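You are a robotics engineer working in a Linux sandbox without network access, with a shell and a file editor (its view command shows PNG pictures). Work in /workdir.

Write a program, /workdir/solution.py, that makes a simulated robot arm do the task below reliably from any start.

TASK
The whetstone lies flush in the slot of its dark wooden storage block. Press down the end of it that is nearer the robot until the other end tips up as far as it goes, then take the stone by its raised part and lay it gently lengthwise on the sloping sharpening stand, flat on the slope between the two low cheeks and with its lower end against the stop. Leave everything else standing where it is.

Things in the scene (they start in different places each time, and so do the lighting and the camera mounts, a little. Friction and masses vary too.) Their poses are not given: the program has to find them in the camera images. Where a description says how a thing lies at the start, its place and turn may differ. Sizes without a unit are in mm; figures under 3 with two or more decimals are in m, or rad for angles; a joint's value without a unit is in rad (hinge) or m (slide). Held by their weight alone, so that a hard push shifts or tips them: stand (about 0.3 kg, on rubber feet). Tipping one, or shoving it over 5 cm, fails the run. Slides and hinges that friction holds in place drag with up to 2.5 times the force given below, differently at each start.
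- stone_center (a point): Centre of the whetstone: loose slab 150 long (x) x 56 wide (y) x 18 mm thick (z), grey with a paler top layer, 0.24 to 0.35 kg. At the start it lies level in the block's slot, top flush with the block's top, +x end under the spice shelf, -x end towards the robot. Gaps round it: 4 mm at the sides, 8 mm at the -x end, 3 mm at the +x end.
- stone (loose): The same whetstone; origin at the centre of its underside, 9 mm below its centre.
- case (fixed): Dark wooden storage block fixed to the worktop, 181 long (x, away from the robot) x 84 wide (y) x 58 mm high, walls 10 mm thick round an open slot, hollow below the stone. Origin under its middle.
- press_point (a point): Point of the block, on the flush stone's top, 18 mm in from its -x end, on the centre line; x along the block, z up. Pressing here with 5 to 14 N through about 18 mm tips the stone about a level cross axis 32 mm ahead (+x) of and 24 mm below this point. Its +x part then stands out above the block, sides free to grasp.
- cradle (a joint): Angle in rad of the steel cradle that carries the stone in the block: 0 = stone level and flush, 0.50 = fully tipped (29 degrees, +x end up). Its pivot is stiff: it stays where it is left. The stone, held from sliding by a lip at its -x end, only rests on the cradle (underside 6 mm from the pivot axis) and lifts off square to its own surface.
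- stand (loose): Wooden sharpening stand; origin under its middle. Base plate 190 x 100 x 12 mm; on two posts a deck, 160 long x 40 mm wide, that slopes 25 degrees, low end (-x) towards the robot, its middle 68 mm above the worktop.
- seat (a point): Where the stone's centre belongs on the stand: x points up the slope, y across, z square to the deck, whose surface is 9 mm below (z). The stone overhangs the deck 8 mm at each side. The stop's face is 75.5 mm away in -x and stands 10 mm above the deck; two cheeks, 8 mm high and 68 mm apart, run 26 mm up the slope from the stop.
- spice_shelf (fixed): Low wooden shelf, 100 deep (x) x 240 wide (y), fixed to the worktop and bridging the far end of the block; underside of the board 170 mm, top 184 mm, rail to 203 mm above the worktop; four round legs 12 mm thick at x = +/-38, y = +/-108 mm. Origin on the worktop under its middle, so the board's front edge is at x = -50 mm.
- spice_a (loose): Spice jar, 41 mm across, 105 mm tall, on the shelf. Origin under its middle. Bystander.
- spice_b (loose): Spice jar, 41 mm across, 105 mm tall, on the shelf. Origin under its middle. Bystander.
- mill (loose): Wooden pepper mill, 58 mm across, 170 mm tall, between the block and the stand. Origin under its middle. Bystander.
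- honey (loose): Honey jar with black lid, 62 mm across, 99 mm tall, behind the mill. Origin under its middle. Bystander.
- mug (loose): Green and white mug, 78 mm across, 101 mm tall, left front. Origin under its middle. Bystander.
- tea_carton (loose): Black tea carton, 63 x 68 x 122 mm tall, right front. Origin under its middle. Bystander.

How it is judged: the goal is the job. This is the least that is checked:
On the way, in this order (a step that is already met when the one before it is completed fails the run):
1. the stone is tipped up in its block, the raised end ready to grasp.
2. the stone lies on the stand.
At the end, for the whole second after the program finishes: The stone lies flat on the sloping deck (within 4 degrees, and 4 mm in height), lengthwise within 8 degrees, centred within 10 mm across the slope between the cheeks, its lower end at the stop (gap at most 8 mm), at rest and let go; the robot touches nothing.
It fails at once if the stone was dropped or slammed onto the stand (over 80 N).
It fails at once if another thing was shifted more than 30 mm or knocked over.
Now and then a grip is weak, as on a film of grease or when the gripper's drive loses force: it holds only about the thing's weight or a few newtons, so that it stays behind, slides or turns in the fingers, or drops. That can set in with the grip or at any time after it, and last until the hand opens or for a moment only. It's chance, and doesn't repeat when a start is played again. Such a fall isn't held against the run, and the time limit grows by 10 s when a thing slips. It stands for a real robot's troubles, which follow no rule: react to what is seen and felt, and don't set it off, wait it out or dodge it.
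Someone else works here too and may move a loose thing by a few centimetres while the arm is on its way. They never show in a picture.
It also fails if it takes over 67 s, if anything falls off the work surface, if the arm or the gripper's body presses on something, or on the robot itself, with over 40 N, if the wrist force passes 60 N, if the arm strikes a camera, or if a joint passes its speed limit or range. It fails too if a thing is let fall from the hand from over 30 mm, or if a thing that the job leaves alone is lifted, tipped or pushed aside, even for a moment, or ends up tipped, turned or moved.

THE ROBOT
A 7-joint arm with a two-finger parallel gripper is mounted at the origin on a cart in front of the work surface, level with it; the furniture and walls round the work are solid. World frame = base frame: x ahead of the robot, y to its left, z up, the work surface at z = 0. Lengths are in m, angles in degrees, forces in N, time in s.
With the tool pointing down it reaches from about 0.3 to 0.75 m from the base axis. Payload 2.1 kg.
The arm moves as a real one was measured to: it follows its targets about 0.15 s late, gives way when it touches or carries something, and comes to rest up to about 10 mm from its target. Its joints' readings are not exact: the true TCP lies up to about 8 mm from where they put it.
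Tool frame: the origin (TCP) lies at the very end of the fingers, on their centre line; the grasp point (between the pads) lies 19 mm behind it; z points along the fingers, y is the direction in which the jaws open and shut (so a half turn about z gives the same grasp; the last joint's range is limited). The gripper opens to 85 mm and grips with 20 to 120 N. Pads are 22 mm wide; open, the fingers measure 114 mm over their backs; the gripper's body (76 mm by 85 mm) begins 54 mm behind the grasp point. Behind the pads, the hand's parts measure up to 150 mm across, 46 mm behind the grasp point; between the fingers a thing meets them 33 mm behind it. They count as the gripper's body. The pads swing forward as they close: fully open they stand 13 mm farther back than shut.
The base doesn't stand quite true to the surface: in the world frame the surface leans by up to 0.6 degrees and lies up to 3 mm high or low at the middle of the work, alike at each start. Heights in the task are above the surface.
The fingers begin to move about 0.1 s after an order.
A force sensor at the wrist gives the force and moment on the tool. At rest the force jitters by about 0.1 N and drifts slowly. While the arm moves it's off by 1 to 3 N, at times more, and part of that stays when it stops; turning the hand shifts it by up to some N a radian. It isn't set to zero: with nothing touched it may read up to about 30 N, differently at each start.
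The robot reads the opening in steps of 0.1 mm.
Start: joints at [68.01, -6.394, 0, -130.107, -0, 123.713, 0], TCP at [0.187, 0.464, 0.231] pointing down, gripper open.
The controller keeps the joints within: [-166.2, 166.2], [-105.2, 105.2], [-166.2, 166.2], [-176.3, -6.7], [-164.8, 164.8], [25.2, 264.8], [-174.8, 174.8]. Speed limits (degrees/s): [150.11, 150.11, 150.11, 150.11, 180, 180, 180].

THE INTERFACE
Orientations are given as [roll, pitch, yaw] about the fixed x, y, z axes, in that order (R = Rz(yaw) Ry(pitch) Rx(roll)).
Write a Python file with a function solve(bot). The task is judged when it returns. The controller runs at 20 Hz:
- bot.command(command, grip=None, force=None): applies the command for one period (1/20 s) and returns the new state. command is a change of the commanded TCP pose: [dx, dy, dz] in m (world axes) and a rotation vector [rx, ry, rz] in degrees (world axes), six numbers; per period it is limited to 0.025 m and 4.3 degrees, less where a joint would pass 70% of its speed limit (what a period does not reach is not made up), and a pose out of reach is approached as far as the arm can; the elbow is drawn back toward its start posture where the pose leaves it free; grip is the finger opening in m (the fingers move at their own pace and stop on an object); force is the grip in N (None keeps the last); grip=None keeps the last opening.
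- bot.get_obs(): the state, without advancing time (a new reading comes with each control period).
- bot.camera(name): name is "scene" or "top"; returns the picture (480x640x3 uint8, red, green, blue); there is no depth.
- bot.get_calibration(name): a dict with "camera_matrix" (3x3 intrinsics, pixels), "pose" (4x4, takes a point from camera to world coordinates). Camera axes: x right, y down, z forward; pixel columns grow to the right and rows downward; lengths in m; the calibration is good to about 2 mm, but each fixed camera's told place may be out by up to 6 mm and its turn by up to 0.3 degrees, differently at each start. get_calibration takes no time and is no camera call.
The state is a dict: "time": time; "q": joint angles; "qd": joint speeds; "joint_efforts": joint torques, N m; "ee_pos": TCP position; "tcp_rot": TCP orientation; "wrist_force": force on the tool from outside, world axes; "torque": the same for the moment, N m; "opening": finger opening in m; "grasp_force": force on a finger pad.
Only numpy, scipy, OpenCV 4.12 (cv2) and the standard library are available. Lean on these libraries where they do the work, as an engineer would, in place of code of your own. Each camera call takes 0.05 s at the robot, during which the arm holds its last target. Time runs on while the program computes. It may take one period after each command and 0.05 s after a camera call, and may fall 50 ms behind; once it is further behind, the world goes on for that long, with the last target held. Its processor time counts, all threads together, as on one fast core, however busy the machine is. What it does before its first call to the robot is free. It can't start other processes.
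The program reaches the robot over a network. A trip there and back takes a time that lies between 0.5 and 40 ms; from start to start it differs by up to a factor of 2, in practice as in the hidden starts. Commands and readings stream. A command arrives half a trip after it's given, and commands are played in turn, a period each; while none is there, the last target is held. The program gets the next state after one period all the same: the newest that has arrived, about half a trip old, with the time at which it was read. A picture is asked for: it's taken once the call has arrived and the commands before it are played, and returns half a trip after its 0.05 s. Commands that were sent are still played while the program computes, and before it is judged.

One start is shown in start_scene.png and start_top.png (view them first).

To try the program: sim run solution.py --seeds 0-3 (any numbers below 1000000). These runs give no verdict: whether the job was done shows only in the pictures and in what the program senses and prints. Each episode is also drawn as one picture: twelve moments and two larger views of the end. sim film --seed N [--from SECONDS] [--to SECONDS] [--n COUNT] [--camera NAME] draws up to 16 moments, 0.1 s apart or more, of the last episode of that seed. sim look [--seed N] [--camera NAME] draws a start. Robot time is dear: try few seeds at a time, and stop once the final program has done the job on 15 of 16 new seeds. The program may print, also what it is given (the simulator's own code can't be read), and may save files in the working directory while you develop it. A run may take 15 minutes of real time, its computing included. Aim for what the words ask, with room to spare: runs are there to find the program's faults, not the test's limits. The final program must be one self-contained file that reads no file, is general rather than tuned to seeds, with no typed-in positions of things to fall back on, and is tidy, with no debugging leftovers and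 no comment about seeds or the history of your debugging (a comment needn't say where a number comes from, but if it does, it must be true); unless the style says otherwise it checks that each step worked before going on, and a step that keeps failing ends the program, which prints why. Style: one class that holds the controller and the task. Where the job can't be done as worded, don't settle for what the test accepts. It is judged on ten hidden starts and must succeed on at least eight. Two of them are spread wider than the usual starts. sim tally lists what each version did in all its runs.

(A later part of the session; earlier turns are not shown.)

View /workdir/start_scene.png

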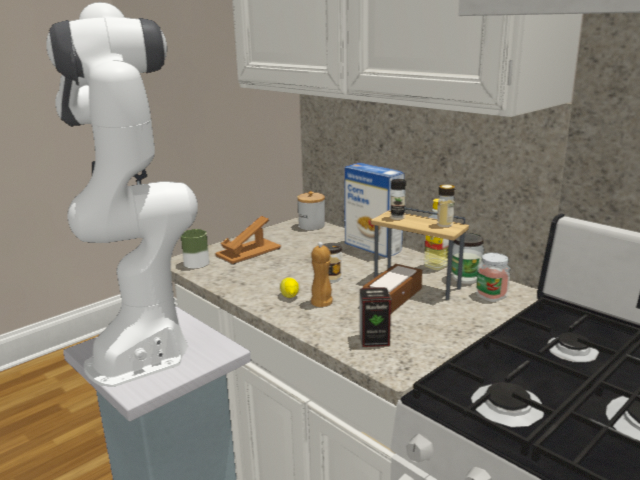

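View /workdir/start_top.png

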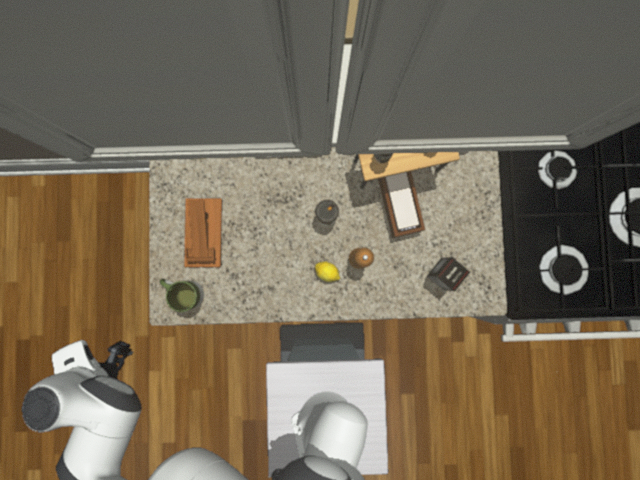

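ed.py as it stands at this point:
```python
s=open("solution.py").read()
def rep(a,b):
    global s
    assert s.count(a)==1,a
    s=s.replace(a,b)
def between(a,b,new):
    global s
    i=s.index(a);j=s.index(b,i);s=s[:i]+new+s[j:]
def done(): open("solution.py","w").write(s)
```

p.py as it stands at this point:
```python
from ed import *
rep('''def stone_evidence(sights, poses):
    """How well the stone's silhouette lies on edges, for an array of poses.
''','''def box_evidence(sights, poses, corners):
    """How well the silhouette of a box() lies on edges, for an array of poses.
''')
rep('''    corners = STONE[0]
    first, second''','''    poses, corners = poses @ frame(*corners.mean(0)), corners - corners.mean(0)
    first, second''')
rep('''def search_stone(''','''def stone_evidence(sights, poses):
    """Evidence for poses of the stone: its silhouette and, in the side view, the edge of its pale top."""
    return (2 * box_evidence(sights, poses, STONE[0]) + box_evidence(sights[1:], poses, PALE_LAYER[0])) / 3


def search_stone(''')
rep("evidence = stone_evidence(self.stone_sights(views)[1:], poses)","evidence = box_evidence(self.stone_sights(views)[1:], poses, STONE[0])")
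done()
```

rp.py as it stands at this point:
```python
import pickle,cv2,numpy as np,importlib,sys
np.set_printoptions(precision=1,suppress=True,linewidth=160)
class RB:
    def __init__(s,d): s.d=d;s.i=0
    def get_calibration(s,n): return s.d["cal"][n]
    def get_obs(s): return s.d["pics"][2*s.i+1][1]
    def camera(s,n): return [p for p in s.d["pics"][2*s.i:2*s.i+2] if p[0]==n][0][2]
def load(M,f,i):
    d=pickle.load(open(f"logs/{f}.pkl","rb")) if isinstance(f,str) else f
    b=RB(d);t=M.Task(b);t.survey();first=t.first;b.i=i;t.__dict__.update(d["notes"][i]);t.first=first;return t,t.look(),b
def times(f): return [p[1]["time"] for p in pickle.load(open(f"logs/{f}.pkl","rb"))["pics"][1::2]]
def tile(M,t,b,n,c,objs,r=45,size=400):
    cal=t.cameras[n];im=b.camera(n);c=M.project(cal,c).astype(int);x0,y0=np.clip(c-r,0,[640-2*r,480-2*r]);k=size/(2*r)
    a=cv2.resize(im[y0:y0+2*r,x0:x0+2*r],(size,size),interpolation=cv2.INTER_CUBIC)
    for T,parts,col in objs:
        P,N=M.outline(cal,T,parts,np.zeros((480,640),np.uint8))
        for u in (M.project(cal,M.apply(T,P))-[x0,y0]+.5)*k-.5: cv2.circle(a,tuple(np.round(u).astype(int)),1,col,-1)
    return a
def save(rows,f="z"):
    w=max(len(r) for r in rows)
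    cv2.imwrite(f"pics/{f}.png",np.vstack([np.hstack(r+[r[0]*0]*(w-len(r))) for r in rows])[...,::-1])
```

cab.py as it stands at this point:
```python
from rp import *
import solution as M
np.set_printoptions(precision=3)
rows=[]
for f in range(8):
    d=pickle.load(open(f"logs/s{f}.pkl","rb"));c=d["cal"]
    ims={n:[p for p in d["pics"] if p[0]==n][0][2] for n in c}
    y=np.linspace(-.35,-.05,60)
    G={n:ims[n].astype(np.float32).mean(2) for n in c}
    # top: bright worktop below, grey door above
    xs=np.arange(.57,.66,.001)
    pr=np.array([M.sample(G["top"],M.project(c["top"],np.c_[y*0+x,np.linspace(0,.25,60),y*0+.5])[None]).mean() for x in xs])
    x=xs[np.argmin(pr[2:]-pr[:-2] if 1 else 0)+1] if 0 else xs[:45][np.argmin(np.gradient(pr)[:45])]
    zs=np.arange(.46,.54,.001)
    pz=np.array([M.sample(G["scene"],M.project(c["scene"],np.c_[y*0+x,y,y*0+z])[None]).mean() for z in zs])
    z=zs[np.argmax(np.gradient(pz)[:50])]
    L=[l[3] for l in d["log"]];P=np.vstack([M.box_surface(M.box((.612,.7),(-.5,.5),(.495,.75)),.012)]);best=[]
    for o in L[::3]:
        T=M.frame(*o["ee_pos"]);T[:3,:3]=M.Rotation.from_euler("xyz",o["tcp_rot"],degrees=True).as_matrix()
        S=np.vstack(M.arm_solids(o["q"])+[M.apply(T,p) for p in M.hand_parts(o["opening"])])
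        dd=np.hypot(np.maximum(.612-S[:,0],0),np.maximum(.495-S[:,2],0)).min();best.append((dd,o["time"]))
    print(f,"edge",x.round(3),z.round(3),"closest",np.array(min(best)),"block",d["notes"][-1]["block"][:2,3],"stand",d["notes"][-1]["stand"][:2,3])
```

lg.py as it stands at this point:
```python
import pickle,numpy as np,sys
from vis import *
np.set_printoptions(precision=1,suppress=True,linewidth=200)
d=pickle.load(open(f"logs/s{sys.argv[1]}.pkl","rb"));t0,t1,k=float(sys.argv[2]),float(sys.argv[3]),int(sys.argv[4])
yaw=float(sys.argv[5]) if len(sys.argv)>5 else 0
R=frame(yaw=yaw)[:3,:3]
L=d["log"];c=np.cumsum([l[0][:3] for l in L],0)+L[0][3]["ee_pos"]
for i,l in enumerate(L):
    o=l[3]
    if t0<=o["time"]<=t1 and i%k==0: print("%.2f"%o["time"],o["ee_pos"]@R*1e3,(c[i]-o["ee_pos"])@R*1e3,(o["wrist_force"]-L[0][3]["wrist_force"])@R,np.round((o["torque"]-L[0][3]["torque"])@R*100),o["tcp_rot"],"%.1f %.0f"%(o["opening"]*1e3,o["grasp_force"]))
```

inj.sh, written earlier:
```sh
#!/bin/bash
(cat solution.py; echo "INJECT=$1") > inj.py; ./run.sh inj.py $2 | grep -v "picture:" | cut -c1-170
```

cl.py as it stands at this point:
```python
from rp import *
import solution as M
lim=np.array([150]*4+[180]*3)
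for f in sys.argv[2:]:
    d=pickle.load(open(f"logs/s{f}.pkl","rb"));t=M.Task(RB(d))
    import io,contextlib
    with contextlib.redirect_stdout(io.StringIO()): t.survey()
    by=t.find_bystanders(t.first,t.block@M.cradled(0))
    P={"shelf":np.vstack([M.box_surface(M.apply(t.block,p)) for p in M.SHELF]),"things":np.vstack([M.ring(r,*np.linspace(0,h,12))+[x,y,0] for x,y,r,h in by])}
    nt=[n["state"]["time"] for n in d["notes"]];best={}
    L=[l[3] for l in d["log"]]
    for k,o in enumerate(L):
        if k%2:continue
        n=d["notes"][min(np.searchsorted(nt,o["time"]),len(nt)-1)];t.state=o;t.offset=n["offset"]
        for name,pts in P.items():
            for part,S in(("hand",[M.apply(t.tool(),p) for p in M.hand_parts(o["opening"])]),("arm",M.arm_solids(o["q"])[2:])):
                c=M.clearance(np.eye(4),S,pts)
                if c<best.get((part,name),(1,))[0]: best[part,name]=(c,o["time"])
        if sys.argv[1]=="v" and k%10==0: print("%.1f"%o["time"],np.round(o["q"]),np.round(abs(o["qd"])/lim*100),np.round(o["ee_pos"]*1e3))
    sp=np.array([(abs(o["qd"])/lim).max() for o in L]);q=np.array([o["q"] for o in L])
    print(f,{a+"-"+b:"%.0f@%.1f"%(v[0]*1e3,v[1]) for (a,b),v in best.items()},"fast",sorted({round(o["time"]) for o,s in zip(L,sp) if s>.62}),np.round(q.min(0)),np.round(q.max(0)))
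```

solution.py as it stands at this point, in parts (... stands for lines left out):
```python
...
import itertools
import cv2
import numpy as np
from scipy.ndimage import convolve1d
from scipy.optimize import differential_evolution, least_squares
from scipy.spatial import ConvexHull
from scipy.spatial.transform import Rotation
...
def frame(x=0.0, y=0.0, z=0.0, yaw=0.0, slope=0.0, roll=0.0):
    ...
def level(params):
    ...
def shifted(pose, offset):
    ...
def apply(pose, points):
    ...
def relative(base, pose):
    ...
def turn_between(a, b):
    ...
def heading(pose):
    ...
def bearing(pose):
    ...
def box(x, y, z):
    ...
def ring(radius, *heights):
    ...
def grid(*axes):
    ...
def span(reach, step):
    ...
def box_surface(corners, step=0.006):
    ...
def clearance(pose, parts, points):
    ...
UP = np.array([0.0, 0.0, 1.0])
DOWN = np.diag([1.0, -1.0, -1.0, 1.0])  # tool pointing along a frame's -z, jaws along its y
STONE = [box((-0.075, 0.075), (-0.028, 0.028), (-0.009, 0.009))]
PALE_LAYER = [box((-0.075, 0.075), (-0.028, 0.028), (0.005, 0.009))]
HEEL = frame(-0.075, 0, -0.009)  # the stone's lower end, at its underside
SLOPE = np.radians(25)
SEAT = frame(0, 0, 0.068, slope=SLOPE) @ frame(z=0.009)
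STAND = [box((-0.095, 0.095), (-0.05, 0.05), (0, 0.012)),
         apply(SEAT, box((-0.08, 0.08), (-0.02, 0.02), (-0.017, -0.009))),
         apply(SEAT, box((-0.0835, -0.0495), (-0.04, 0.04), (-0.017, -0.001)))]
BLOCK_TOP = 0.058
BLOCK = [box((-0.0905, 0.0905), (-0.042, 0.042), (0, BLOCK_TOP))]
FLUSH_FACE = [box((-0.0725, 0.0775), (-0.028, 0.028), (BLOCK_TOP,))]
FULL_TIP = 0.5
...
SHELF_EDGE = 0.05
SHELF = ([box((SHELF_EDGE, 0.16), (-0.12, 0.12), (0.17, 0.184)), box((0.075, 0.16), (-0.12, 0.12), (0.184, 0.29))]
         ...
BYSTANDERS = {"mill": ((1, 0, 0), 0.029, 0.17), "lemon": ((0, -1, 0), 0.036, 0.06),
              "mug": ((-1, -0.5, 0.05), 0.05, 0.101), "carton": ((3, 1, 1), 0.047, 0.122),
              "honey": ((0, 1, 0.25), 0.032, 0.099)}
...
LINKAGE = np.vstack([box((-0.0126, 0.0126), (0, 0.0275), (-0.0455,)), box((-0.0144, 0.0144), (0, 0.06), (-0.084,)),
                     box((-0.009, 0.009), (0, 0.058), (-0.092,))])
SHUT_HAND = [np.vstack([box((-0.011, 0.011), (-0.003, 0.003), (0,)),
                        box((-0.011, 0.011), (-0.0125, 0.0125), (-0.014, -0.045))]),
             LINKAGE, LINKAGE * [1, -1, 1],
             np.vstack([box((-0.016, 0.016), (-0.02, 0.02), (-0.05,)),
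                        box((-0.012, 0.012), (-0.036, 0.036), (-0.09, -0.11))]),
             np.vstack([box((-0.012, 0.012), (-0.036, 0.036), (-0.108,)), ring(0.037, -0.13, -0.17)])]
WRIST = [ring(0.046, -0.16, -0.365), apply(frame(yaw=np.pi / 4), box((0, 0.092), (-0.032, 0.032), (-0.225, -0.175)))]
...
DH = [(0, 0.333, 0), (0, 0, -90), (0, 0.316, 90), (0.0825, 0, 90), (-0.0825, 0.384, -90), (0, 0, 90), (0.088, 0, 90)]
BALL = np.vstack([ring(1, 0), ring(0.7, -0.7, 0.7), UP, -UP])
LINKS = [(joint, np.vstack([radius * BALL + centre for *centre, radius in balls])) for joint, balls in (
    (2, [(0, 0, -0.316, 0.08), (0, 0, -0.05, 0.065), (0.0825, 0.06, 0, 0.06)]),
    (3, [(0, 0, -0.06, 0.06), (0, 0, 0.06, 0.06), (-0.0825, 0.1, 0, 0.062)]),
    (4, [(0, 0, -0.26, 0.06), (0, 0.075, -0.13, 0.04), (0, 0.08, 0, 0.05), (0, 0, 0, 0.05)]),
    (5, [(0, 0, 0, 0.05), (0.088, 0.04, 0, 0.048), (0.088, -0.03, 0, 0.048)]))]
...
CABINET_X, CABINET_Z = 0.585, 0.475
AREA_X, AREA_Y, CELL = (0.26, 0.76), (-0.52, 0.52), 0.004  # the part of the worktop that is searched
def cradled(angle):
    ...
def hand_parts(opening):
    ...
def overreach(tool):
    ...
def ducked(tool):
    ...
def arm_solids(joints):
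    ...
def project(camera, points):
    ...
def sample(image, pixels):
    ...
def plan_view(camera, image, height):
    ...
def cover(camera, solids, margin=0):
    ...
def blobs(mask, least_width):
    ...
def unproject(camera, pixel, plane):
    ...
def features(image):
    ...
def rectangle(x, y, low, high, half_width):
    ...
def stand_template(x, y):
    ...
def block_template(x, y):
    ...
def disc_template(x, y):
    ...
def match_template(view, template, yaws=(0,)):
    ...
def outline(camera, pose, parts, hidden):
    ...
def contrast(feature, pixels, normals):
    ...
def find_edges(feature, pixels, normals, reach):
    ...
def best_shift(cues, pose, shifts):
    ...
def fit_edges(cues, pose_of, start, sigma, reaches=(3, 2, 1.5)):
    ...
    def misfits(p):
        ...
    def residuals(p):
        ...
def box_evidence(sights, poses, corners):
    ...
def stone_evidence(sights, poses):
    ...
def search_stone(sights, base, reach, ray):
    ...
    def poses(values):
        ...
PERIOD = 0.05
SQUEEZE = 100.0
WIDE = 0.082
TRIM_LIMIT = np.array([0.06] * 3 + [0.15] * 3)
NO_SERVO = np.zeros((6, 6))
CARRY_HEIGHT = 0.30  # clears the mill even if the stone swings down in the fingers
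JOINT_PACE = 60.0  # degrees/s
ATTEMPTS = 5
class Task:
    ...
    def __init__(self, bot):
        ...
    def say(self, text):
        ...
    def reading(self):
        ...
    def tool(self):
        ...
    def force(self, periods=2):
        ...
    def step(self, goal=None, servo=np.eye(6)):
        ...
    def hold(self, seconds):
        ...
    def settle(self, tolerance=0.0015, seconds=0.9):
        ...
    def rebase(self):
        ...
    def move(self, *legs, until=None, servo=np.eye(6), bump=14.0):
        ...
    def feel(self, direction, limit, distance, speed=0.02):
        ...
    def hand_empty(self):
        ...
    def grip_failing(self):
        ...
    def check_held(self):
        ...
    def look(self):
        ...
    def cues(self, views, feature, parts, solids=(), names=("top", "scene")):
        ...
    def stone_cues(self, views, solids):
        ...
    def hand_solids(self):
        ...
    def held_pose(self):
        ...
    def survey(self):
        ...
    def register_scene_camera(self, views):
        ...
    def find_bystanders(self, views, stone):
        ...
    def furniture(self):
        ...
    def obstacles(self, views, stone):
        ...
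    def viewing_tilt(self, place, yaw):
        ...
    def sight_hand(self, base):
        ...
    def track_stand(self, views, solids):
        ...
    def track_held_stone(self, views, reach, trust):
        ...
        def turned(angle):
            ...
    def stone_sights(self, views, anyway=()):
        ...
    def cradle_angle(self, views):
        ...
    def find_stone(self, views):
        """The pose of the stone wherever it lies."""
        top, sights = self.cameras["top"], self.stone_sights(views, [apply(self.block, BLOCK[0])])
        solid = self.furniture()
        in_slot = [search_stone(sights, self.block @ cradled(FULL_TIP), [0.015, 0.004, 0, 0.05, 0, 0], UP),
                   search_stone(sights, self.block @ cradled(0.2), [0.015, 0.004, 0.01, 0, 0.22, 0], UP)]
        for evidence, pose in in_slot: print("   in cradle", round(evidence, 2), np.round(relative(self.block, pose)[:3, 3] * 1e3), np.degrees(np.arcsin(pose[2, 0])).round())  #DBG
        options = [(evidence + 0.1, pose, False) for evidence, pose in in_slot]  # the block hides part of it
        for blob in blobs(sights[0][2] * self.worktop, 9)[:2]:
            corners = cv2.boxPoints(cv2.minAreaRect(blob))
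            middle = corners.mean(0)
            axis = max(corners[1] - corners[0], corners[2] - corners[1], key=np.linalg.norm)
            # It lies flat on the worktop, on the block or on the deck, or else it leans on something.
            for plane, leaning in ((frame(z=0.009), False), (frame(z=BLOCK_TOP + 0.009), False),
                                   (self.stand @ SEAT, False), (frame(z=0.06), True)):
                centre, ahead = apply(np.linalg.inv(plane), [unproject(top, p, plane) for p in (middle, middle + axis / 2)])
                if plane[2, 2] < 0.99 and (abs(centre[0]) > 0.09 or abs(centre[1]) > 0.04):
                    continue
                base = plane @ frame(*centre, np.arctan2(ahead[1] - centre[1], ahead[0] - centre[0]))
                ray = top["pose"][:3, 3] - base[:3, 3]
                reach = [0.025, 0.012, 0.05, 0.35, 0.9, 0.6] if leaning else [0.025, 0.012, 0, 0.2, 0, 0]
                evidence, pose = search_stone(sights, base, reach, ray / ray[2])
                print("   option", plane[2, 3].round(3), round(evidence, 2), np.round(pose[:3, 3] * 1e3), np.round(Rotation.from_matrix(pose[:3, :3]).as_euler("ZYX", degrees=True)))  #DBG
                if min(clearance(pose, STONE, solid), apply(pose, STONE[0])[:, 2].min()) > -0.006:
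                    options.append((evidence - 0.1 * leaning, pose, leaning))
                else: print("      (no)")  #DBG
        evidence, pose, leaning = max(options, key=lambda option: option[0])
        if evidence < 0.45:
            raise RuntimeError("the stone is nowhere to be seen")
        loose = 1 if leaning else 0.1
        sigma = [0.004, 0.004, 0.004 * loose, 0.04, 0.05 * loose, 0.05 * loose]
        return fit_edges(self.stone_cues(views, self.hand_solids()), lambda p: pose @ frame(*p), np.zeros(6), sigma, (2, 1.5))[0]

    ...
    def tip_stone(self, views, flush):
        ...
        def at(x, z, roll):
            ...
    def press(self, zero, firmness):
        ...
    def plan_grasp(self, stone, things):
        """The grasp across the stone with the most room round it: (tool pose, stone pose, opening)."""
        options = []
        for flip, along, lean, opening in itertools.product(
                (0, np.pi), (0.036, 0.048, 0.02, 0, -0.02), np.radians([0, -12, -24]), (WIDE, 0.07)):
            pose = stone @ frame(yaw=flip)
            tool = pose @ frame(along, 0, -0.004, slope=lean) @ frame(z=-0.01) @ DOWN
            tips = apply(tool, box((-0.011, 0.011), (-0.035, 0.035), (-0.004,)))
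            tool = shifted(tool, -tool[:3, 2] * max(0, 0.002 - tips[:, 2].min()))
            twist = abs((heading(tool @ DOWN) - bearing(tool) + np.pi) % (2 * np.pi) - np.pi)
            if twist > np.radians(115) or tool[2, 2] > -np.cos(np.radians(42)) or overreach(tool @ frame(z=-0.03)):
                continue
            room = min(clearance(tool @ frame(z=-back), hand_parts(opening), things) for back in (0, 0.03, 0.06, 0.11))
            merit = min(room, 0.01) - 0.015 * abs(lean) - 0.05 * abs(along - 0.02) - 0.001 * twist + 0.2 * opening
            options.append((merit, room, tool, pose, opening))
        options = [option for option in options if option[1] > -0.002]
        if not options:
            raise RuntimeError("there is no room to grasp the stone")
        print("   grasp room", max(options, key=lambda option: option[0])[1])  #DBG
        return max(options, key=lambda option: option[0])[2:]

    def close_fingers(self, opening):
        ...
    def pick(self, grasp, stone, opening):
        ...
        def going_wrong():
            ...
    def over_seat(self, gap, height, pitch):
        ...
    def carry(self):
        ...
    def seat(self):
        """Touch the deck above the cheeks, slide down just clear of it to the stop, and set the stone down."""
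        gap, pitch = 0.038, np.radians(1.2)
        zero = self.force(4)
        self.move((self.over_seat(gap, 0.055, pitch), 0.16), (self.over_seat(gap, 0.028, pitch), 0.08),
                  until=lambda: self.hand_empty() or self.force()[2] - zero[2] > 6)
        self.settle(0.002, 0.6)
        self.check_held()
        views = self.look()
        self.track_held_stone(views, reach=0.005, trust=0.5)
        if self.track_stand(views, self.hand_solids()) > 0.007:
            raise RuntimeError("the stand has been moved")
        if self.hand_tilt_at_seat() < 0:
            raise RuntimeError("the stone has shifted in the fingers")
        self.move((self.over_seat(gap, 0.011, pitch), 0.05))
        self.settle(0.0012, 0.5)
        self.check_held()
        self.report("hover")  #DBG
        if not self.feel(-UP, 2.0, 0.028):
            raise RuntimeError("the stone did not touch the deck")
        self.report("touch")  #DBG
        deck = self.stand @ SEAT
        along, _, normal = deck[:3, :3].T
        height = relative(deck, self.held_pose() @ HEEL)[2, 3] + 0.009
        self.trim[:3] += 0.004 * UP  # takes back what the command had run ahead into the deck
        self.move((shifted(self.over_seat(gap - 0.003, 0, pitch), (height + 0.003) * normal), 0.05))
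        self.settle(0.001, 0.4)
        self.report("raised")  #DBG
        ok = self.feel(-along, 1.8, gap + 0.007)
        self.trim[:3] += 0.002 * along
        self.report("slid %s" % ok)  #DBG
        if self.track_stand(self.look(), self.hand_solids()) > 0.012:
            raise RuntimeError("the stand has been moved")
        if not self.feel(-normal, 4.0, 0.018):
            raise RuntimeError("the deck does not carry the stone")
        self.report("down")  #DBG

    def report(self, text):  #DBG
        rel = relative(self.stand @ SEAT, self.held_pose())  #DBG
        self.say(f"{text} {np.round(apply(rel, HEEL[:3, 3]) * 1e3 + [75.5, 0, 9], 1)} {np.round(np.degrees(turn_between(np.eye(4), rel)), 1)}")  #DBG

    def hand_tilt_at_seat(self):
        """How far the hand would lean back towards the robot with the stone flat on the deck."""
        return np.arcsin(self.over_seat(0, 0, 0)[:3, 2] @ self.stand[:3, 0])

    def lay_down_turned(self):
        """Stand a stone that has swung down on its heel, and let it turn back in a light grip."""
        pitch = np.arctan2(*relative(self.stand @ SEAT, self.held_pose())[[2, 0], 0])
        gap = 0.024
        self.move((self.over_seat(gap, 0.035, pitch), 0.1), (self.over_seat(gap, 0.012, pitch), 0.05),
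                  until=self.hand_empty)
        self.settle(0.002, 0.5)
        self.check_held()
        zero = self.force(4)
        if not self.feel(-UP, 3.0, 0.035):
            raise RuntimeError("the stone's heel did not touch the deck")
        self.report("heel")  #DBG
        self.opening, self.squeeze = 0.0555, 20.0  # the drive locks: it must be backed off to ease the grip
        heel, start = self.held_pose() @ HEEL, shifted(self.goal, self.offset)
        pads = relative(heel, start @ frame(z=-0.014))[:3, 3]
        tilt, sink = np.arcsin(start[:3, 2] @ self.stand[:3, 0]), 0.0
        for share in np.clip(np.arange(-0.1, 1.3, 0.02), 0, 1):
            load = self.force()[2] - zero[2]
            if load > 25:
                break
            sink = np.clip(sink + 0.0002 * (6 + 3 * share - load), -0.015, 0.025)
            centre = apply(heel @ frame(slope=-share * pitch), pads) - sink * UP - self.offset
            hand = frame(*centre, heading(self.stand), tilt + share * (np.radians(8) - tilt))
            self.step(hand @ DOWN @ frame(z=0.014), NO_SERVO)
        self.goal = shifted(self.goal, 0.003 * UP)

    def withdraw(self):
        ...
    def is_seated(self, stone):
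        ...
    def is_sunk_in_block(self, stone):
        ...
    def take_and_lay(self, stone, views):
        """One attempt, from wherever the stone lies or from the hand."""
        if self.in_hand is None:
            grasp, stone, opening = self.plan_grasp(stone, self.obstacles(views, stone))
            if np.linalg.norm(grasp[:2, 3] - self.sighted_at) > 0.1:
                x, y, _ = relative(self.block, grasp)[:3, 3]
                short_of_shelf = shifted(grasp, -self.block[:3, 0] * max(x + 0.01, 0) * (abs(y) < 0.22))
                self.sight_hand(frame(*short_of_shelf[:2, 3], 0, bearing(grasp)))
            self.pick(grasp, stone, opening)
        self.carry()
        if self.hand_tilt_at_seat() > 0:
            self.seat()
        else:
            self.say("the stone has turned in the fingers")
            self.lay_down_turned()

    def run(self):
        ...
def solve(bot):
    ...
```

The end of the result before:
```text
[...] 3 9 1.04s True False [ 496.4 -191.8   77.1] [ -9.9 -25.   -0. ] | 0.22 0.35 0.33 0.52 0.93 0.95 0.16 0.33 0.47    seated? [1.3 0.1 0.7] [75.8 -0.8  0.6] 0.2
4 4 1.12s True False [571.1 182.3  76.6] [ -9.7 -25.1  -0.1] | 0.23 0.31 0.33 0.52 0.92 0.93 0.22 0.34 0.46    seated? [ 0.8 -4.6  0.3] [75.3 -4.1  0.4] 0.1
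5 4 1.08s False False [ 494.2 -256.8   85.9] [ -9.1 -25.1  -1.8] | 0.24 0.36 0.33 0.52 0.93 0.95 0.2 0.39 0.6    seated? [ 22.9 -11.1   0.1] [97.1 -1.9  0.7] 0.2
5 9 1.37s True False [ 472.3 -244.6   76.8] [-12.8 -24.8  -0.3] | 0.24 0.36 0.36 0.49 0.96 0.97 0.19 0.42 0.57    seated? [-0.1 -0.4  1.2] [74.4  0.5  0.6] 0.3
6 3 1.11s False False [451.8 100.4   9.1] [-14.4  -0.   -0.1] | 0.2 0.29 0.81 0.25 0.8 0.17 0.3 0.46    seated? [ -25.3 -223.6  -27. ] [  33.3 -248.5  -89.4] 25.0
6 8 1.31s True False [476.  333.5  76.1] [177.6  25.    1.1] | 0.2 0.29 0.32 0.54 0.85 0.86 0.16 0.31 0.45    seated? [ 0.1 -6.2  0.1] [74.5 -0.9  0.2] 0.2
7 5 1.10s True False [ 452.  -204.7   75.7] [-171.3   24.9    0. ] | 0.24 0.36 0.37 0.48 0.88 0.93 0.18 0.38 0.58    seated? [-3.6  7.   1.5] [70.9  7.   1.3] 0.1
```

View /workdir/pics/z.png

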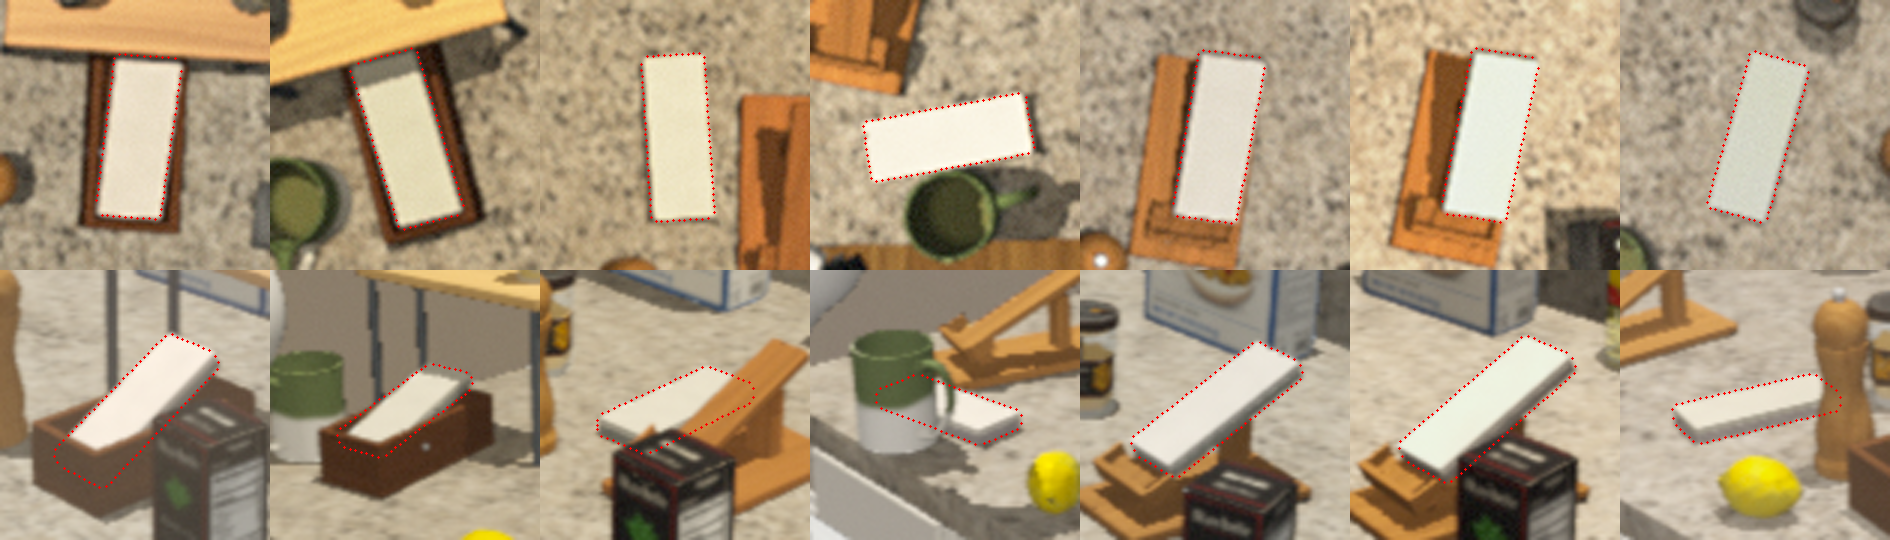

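```bash
cd /workdir && cat > p.py <<'E'
from ed import *
rep("if evidence < 0.45:","if evidence < 0.52:")
rep("self.step(hand @ DOWN @ frame(z=0.014), NO_SERVO)","self.step(ducked(hand @ DOWN @ frame(z=0.014)), NO_SERVO)")
between("    def hand_tilt_at_seat","    def lay_down_turned",'''    def can_lay_flat(self):
        """Whether the hand, with the stone flat on the deck, leans towards the robot and clears the cabinets."""
        tool = self.over_seat(0.038, 0, 0)
        return tool[:3, 2] @ self.stand[:3, 0] > 0 and overreach(tool) < 0.01

''')
rep("if self.hand_tilt_at_seat() < 0:","if not self.can_lay_flat():")
rep("if self.hand_tilt_at_seat() > 0:","if self.can_lay_flat():")
rep('''            merit = min(room, 0.01) - 0.015 * abs(lean) - 0.05 * abs(along - 0.02) - 0.001 * twist + 0.2 * opening
''','''            at_stand = self.stand @ SEAT @ frame(x=0.04) @ relative(pose, tool)
            merit = (min(room, 0.01) + 0.2 * opening - 0.015 * abs(lean) - 0.05 * abs(along - 0.02) - 0.001 * twist
                     - 0.1 * overreach(at_stand))
''')
done()
E
python3 p.py; cat > cab.py <<'E'
from rp import *
import solution as M
np.set_printoptions(precision=3)
for f in sys.argv[1:]:
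    d=pickle.load(open(f"logs/s{f}.pkl","rb"))
    L=[l[3] for l in d["log"]];best=[]
    for o in L[::2]:
        T=M.frame(*o["ee_pos"]);T[:3,:3]=M.Rotation.from_euler("xyz",o["tcp_rot"],degrees=True).as_matrix()
        S=np.vstack(M.arm_solids(o["q"])+[M.apply(T,p) for p in M.hand_parts(o["opening"])])
        best.append((np.hypot(np.maximum(.608-S[:,0],0),np.maximum(.498-S[:,2],0)).min(),o["time"]))
    print(f,"cabinet",np.array(min(best)),"block",d["notes"][-1]["block"][:2,3],"stand",d["notes"][-1]["stand"][:2,3])
E
./inj.sh '{"41092":(2.0,99,.0562)}' 1,117,122; python3 cab.py 1 117 122; python3 cl.py q 1 117 122
```

```text
seed 1: ran (49.27 s, 4.1 s of it while the program computed)
  peaks (forces smoothed over 0.04 s; joint_speed as a share of its limit): {'wrist_N': 25.0, 'joint_speed': 0.67}
  printed:
       hand [-9.1  4.1 -4.2] 0.68
       touch z -3.5
       press [-68.3   0.7  38.2] 14.3 [ 0.1 -2.1 24.1]
     11.3 s  pressed; the stone is tipped by 30 degrees
       grasp room 0.009588658386092588
     17.8 s  holding the stone
       [injection 17.8-18.5]
     19.7 s  the stone slipped out of the fingers
       in cradle 0.55 [-5. -3. 61.] 29.0
       in cradle 0.77 [-4. -2. 62.] 11.0
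       stand [ 0.1 -0.2] 0.5 195
       seated? [-58.7 557.1  30. ] [  6.6 597.2  -3. ] 14.5
     22.1 s  the stone is not in its seat yet
       grasp room 0.003152156138007022
     29.5 s  holding the stone
       held [-1.3  3.8  0. ] 0.1 0.69 0.71 [4. 8. 8.] 12.0 74 0.53
       stand [-0.8 -0.9] -0.2 139
       held [ 4.6 -0.9  0.8] 8.2 0.69 0.76 [4. 0. 2.] 8.0 105 0.79
       stand [-0.1  0.3] 0.4 96
     39.1 s  hover [42.7 -1.7  7.6] [-0.3 -0.8  0.1]
     39.9 s  touch [35.1 -0.6 -1.8] [-0.1 -0.7  0. ]
     40.7 s  raised [38.5 -0.1 -0.4] [ 0.3 -1.8 -0.1]
     42.5 s  slid True [ 2.7 -0.9  1.7] [-0.1 -1.1 -0. ]
       stand [0.  0.2] -0.5 98
     43.6 s  down [ 2.5  1.2 -3.3] [ 0.7 -2.2  0.4]
       in cradle 0.22 [ 1.  3. 64.] 29.0
       in cradle 0.34 [ 1. -3. 45.] -1.0
       stand [-0.2  0.8] -0.3 140
       seated? [ 2.4 -0.6 -0. ] [76.8  5.2 -0.3] 0.1
     47.4 s  done: the stone lies on the stand against the stop
    KEY 41092
seed 117: ran (39.59 s, 1.87 s of it while the program computed)
  peaks (forces smoothed over 0.04 s; joint_speed as a share of its limit): {'wrist_N': 27.82, 'joint_speed': 0.51}; upsets: ['stand was moved 29 mm at 22.6 s']
  printed:
       hand [-10.    3.9   0.5] 0.82
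       touch z -4.2
       press [-70.7   0.5  38.6] 14.0 [ 2.2  0.5 26.2]
     14.2 s  pressed; the stone is tipped by 32 degrees
       grasp room 0.009649059816982877
     19.9 s  holding the stone
       held [ 3.9  0.1 -4.2] 0.0 0.77 0.77 [4. 0. 2.] 4.0 66 0.61
       stand [13.  26.5] 0.3 112
       held [ 3.4  5.2 -3.1] 0.0 0.82 0.82 [ 4.  4. -1.] 0.0 54 0.67
       stand [1.  0.3] 0.2 76
     28.1 s  hover [42.8  1.   8.1] [ 0.2 -1.2  0.1]
     29.2 s  touch [35.8 -0.1 -4.1] [ 0.1 -1.2  0. ]
     30.0 s  raised [37.2  1.4 -3.4] [ 0.1 -1.3 -0. ]
     32.1 s  slid True [ 2.1 -0.6 -1. ] [-0.  -1.4 -0.1]
       stand [-1.7  0.2] -0.2 74
     33.4 s  down [ 1.7 -1.1 -4.3] [ 0.1 -1.1 -0.3]
       in cradle 0.21 [-7. -4. 60.] 29.0
       in cradle 0.33 [-5.  4. 48.] -1.0
       stand [-1.5 -0.5] 0.1 141
       seated? [ 0.4 -5.8 -0.5] [74.9 -6.6 -0.5] 0.1
     37.7 s  done: the stone lies on the stand against the stop
    KEY 12085
seed 122: ran (43.56 s, 2.49 s of it while the program computed)
  peaks (forces smoothed over 0.04 s; joint_speed as a share of its limit): {'wrist_N': 27.38, 'joint_speed': 0.63}; upsets: ['stand was moved 25 mm at 25.2 s']
  printed:
       hand [-11.4  -1.7   0.7] 0.77
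       touch z -4.6
       press [-69.5   0.9  38.5] 15.8 [ 5.  -0.3 25.4]
     13.9 s  pressed; the stone is tipped by 31 degrees
       grasp room 0.009649059816982877
     19.7 s  holding the stone
       held [ 3.2  0.6 -3.8] 0.1 0.81 0.80 [ 4.  0. -7.] -4.0 96 0.86
       stand [0.1 1. ] 0.2 139
       held [-2.4 -2.  -1.2] 0.1 0.84 0.84 [-4. -4.  2.] 0.0 84 0.9
       stand [ -2.5 -24.9] -0.0 109
     27.0 s  the stand has been moved
       held [ 0.7 -0.1  0.7] 0.1 0.83 0.83 [ 0.  0. -1.] 0.0 96 0.86
       stand [-0.2  0. ] -0.1 140
       held [-2.1 -0.2 -1.6] 0.0 0.88 0.87 [-4.  0.  2.] 0.0 81 0.95
       stand [ 0.7 -0. ] 0.1 80
     32.7 s  hover [42.9  0.9  8.2] [ 0.1 -1.2 -0. ]
     33.5 s  touch [39.1 -0.3 -0.7] [-0.1 -1.3  0.1]
     34.3 s  raised [37.4  1.4 -0.6] [ 0.  -1.6  0.2]
     36.4 s  slid True [-0.7 -0.1  2.4] [ 0.1 -1.6  0.1]
       stand [-2.   0.3] -0.2 73
     37.6 s  down [-0.4 -2.8 -0.9] [-0.1 -1.3 -0.3]
       in cradle 0.22 [-8. -4. 59.] 29.0
       in cradle 0.3 [-9. -4. 53.] 3.0
       stand [-1.2 -0.1] 0.1 135
       seated? [ 0.6 -3.  -0.2] [75.1 -4.  -0.1] 0.0
     41.7 s  done: the stone lies on the stand against the stop
    KEY 44278
3 run
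1 cabinet [ 0.091 45.717] block [0.458 0.322] stand [ 0.5   -0.259]
117 cabinet [0.018 8.083] block [ 0.581 -0.183] stand [0.584 0.217]
122 cabinet [0.02  8.442] block [ 0.577 -0.191] stand [0.548 0.253]
1 {'hand-shelf': '2@28.5', 'arm-shelf': '30@0.7', 'hand-things': '8@15.3', 'arm-things': '30@0.7'} fast [36] [  -8.  -47. -128. -153.  -64.  113.  -51.] [  99.   19.   18. -126.   24.  178.   78.]
117 {'hand-shelf': '28@19.1', 'arm-shelf': '30@0.7', 'hand-things': '30@0.7', 'arm-things': '30@0.7'} fast [] [ -36.  -40.  -60. -156.  -65.  117.  -21.] [  68.   25.   52. -116.   16.  186.   78.]
122 {'hand-shelf': '27@18.9', 'arm-shelf': '30@0.6', 'hand-things': '30@0.6', 'arm-things': '30@0.6'} fast [5] [ -48.  -38.  -19. -157.  -59.  117.   -0.] [  68.   24.   38. -116.    3.  187.   90.]
```

```bash
cd /workdir && cat > t14.py <<'E'
from rp import *
import solution as M
rows=[]
for f in sys.argv[1:]:
    d=pickle.load(open(f"logs/s{f}.pkl","rb"));N=len(d["notes"]);r=[]
    for i in (N-4,N-3,N-2,N-1):
        t,v,b=load(M,d,i)
        if t.in_hand is not None:
            t.track_held_stone(v,.0175 if t.tool()[2,3]>.2 else .005,1);t.track_stand(v,t.hand_solids());p=t.held_pose()
        else: p=t.find_stone(v);t.track_stand(v,[M.apply(p,M.STONE[0])])
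        print(f,i,"rel",M.relative(t.stand@M.SEAT,p)[:3,3]*1e3)
        r.append(tile(M,t,b,"top",p[:3,3],[(p,M.STONE,(255,0,0)),(t.stand,M.STAND,(0,0,255))],size=450,r=45))
    rows.append(r)
save(rows)
E
python3 t14.py 117 122 4 | grep -v -e option -e cradle -e no; python3 lg.py 117 27 34.5 3 -0.1
```

View /workdir/pics/z.png

```text
   held [ 3.9  0.1 -4.2] 0.0 0.77 0.77 [4. 0. 2.] 4.0 66 0.61
   stand [13.  26.5] 0.3 112
117 3 rel [ 32.6 -24.5 131.6]
   held [ 3.4  5.2 -3.1] 0.0 0.82 0.82 [ 4.  4. -1.] 0.0 54 0.67
   stand [0.8 0.4] 0.2 82
117 4 rel [53.1  5.3 22.7]
   held [-3.1 -5.1  3. ] 0.1 0.95 0.95 [-4. -4. -4.] -4.0 60 0.73
   stand [-1.7  0.1] -0.3 77
117 5 rel [ 0.6 -6.2  4.4]
   stand [-1.5 -0.5] 0.1 141
117 6 rel [-0.1 -6.2 -0.5]
   held [ 0.7 -0.1  0.7] 0.1 0.83 0.83 [ 0.  0. -1.] 0.0 96 0.86
   stand [-0.2  0. ] -0.1 140
122 5 rel [ 40.8  -0.6 133.2]
   held [-2.1 -0.2 -1.6] 0.0 0.88 0.87 [-4.  0.  2.] 0.0 81 0.95
   stand [ 0.7 -0. ] 0.1 80
122 6 rel [48.6 -0.7 26.3]
   held [-0.2 -2.1 -0.1] 0.0 0.88 0.88 [ 0. -4.  2.] 0.0 80 0.79
   stand [-1.9  0.2] -0.2 71
122 7 rel [-0.6 -1.8  3.8]
   stand [-1.2 -0.1] 0.1 135
122 8 rel [ 0.1 -3.5 -0.2]
   stand [-0.   0.1] 0.0 174
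4 1 rel [  47.3 -382.   -50.8]
   stand [0.  0.1] 0.1 174
4 2 rel [  41.2 -381.3  -38.5]
   held [ 3.8 -1.3 -3.8] 0.1 0.67 0.68 [ 4. -4. -7.] -4.0 88 0.78
   stand [-0.6  1. ] -0.0 111
4 3 rel [ 45.7   0.3 128.2]
   stand [-0.4 -0.8] 0.1 134
4 4 rel [ 0.5 -3.5  0.2]
27.03 [640.1 274.7 132.1] [3.  5.2 3.6] [-2.  -0.6 -3.4] [ 7. 68. -7.] [179.9 -26.4  -3.9] 54.3 105
27.18 [640.1 274.7 131.8] [1.7 4.7 1. ] [-1.8 -0.6 -3.3] [ 8. 65. -6.] [179.9 -26.4  -3.9] 54.3 105
27.33 [638.8 274.  129.1] [ 1.9  4.5 -2.5] [-1.7 -0.9 -3. ] [ 8. 65. -6.] [-180.   -26.4   -3.6] 54.3 105
27.48 [636.6 272.7 123. ] [ 3.5  5.  -2. ] [-1.9 -0.7 -3.1] [ 5. 67. -8.] [-180.   -26.2   -3.3] 54.3 105
27.63 [635.8 271.9 116.5] [4.6 5.8 2.7] [-2.1 -0.4 -3.5] [ 3. 70. -8.] [-179.9  -26.2   -3. ] 54.3 105
27.78 [636.4 272.2 114. ] [4.4 5.7 5.7] [-2.  -0.5 -3.8] [ 4. 68. -7.] [-179.9  -26.3   -2.9] 54.3 105
27.93 [636.9 272.9 114.3] [3.9 4.8 6.3] [-1.9 -0.6 -3.4] [ 5. 65. -8.] [-179.8  -26.4   -2.9] 54.3 105
28.08 [637.2 273.4 114.4] [3.6 4.  7. ] [-1.9 -0.5 -3.5] [ 6. 67. -8.] [-179.8  -26.4   -2.9] 54.3 105
28.23 [637.4 273.3 114.5] [3.2 3.6 5.2] [-2.1 -0.4 -3.5] [ 5. 66. -8.] [-179.8  -26.4   -2.9] 54.3 105
28.38 [637.8 272.5 114.3] [2.6 4.  2.3] [-1.7 -0.4 -3.2] [ 5. 65. -8.] [180.  -26.4  -2.9] 54.3 105
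28.53 [636.9 271.7 112.9] [3.1 4.9 0.7] [-1.9 -0.6 -3. ] [ 5. 67. -8.] [179.8 -26.4  -2.9] 54.3 105
28.68 [635.8 271.4 110.1] [4.4 5.4 0.6] [-1.5 -0.3 -3.2] [ 6. 68. -9.] [179.8 -26.3  -2.9] 54.3 105
28.83 [635.6 271.6 106.8] [5.  5.6 0.8] [-2.  -0.9 -3. ] [ 6. 66. -7.] [179.9 -26.3  -3. ] 54.3 105
28.98 [635.9 271.8 103.7] [5.3 5.6 1. ] [-1.7 -0.7 -3.1] [ 5. 66. -7.] [-180.   -26.3   -3. ] 54.3 105
29.13 [636.1 272.  100.8] [5.5 5.5 0.9] [-2.1 -0.9 -1.3] [ 1. 79. -6.] [-179.9  -26.3   -3. ] 54.3 106
29.28 [636.3 272.2 100.3] [5.1 5.4 4.8] [-3.7 -1.5  0.4] [ -8. 112.  -6.] [-180.   -26.3   -2.9] 54.3 106
29.43 [636.3 272.6 100.5] [4.2 4.9 6.1] [-3.7 -1.3 -0.6] [-11. 116.  -5.] [180.  -26.3  -2.8] 54.3 106
29.58 [636.5 273.  100.9] [3.2 4.3 6.9] [-3.3 -1.2 -1.4] [ -7. 105.  -6.] [180.  -26.3  -2.8] 54.3 106
29.73 [636.8 273.5 101.4] [2.1 3.3 7.1] [-3.2 -0.8 -1.9] [-1. 96. -7.] [-180.   -26.4   -2.9] 54.3 106
29.88 [637.  273.6 101.8] [0.9 2.6 7.3] [-2.9 -1.  -2.2] [ 1. 92. -6.] [-179.9  -26.4   -3. ] 54.3 106
30.03 [637.  273.6 101.8] [-0.8  2.   7.4] [-2.8 -0.7 -2. ] [ 5. 89. -6.] [-179.9  -26.5   -3. ] 54.3 106
30.18 [636.9 273.5 101.8] [-3.8  1.3  7. ] [-2.4 -0.6 -1.2] [ 7. 73. -7.] [-179.9  -26.6   -3. ] 54.3 106
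30.33 [635.4 273.5 101.1] [-5.3  0.7  7.2] [-2.  -0.7 -1.4] [ 9. 74. -6.] [-179.9  -26.6   -3. ] 54.3 106
30.48 [632.3 273.1  99.8] [-5.2  0.4  8. ] [-2.3 -0.2 -2.3] [ 9. 71. -8.] [-179.9  -26.5   -2.9] 54.3 106
30.63 [629.1 272.2  98.3] [-5.   0.8  9. ] [-2.2 -0.4 -3. ] [ 8. 71. -8.] [180.  -26.4  -2.9] 54.3 106
30.78 [626.2 271.4  97.1] [-5.2  1.4  9.6] [-2.  -0.5 -3.1] [ 6. 68. -8.] [179.9 -26.3  -2.8] 54.3 106
30.93 [623.2 271.4  96.3] [-5.3  1.4  9.7] [-1.7 -0.1 -3.5] [ 8. 67. -7.] [179.8 -26.3  -2.6] 54.3 105
31.08 [620.2 271.5  95.8] [-5.1  1.2  9.3] [-1.5 -0.3 -3.4] [13. 66. -6.] [179.8 -26.3  -2.4] 54.3 105
31.23 [617.3 271.7  95.2] [-5.   0.8  8.7] [-1.7  0.1 -3.4] [21. 64. -5.] [179.8 -26.4  -2.3] 54.3 105
31.38 [614.6 271.8  94.3] [-4.9  0.4  8.2] [-1.3  0.2 -3.2] [28. 62. -4.] [179.8 -26.4  -2.2] 54.3 105
31.53 [612.  271.5  92.9] [-4.9  0.3  8.2] [-1.6  0.6 -3.3] [28. 63. -5.] [179.8 -26.4  -2.2] 54.3 105
31.68 [609.4 271.   91.3] [-5.   0.6  8.3] [-1.5 -0.1 -3.3] [25. 63. -5.] [179.8 -26.4  -2.5] 54.3 105
31.83 [606.7 270.5  89.8] [-5.   1.   8.6] [-2.   0.2 -3.3] [20. 64. -5.] [179.9 -26.4  -2.7] 54.3 105
31.98 [604.8 270.1  89.1] [-5.8  1.3  8. ] [-0.9 -0.1 -2.9] [22. 37. -8.] [180.  -26.5  -2.9] 54.3 105
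32.52 [602.1 269.5  89.4] [-2.6  2.2  6.8] [ 0.1 -0.4 -2. ] [ 12.  14. -10.] [-179.9  -26.7   -3.1] 54.3 105
32.67 [602.1 269.4  89.4] [-0.6  2.5  4.5] [-1.  -0.6 -3.1] [ 1. 43. -9.] [-179.9  -26.7   -3.3] 54.3 105
32.82 [602.2 269.2  89.3] [1.4 3.  2.2] [-0.8 -0.8 -2.9] [-4. 38. -6.] [-179.7  -26.6   -3.7] 54.3 105
32.97 [602.3 268.9  89.3] [ 3.2  3.6 -0.2] [-1.  -0.6 -2.8] [-1. 42. -5.] [-179.5  -26.6   -4. ] 54.3 105
33.12 [602.4 268.5  88.8] [ 5.1  4.6 -2. ] [-0.3  0.1 -2. ] [18. 16. -3.] [-179.5  -26.5   -4. ] 54.3 105
33.27 [602.9 268.4  87.4] [ 6.5  5.3 -3. ] [-0.7  0.6 -1.5] [37. 26. -1.] [-179.6  -26.4   -3.8] 54.3 106
33.42 [603.8 268.9  85.6] [ 7.7  5.4 -3.6] [-3.4 -0.3  2. ] [24. 97. -4.] [-179.7  -26.3   -3.5] 54.3 106
33.57 [604.1 269.3  85. ] [ 7.4  5.  -3. ] [-2.3 -0.5  0.2] [ 4. 46. -8.] [-179.8  -26.2   -3.2] 58.9 0
33.72 [604.9 269.3  83.2] [ 6.5  5.  -1.1] [-2.1 -0.  -0.2] [ 8. 43. -7.] [-180.   -26.1   -3. ] 73.9 0
33.87 [605.6 269.3  82.3] [ 5.8  5.  -0.2] [-2.  -0.5 -0.3] [ 5. 42. -8.] [180.  -26.1  -2.9] 73.9 0
34.02 [605.9 269.3  82.5] [4.7 5.1 1.1] [-1.9 -0.7 -0.2] [ 6. 40. -7.] [-180.   -26.1   -2.9] 73.9 0
34.17 [605.7 269.6  82.5] [2.2 4.6 6. ] [-2.  -0.7 -0.1] [ 5. 42. -8.] [-179.9  -26.    -2.9] 73.9 0
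34.32 [605.8 271.1  83.4] [-2.5  2.6 14. ] [-1.7 -0.7 -0.7] [ 6. 43. -8.] [-180.   -26.2   -2.8] 73.9 0
34.47 [607.1 273.9  89.9] [-9.8 -1.3 18.4] [-1.5 -0.3  0. ] [ 6. 42. -6.] [-179.9  -26.8   -2.6] 73.9 0
```

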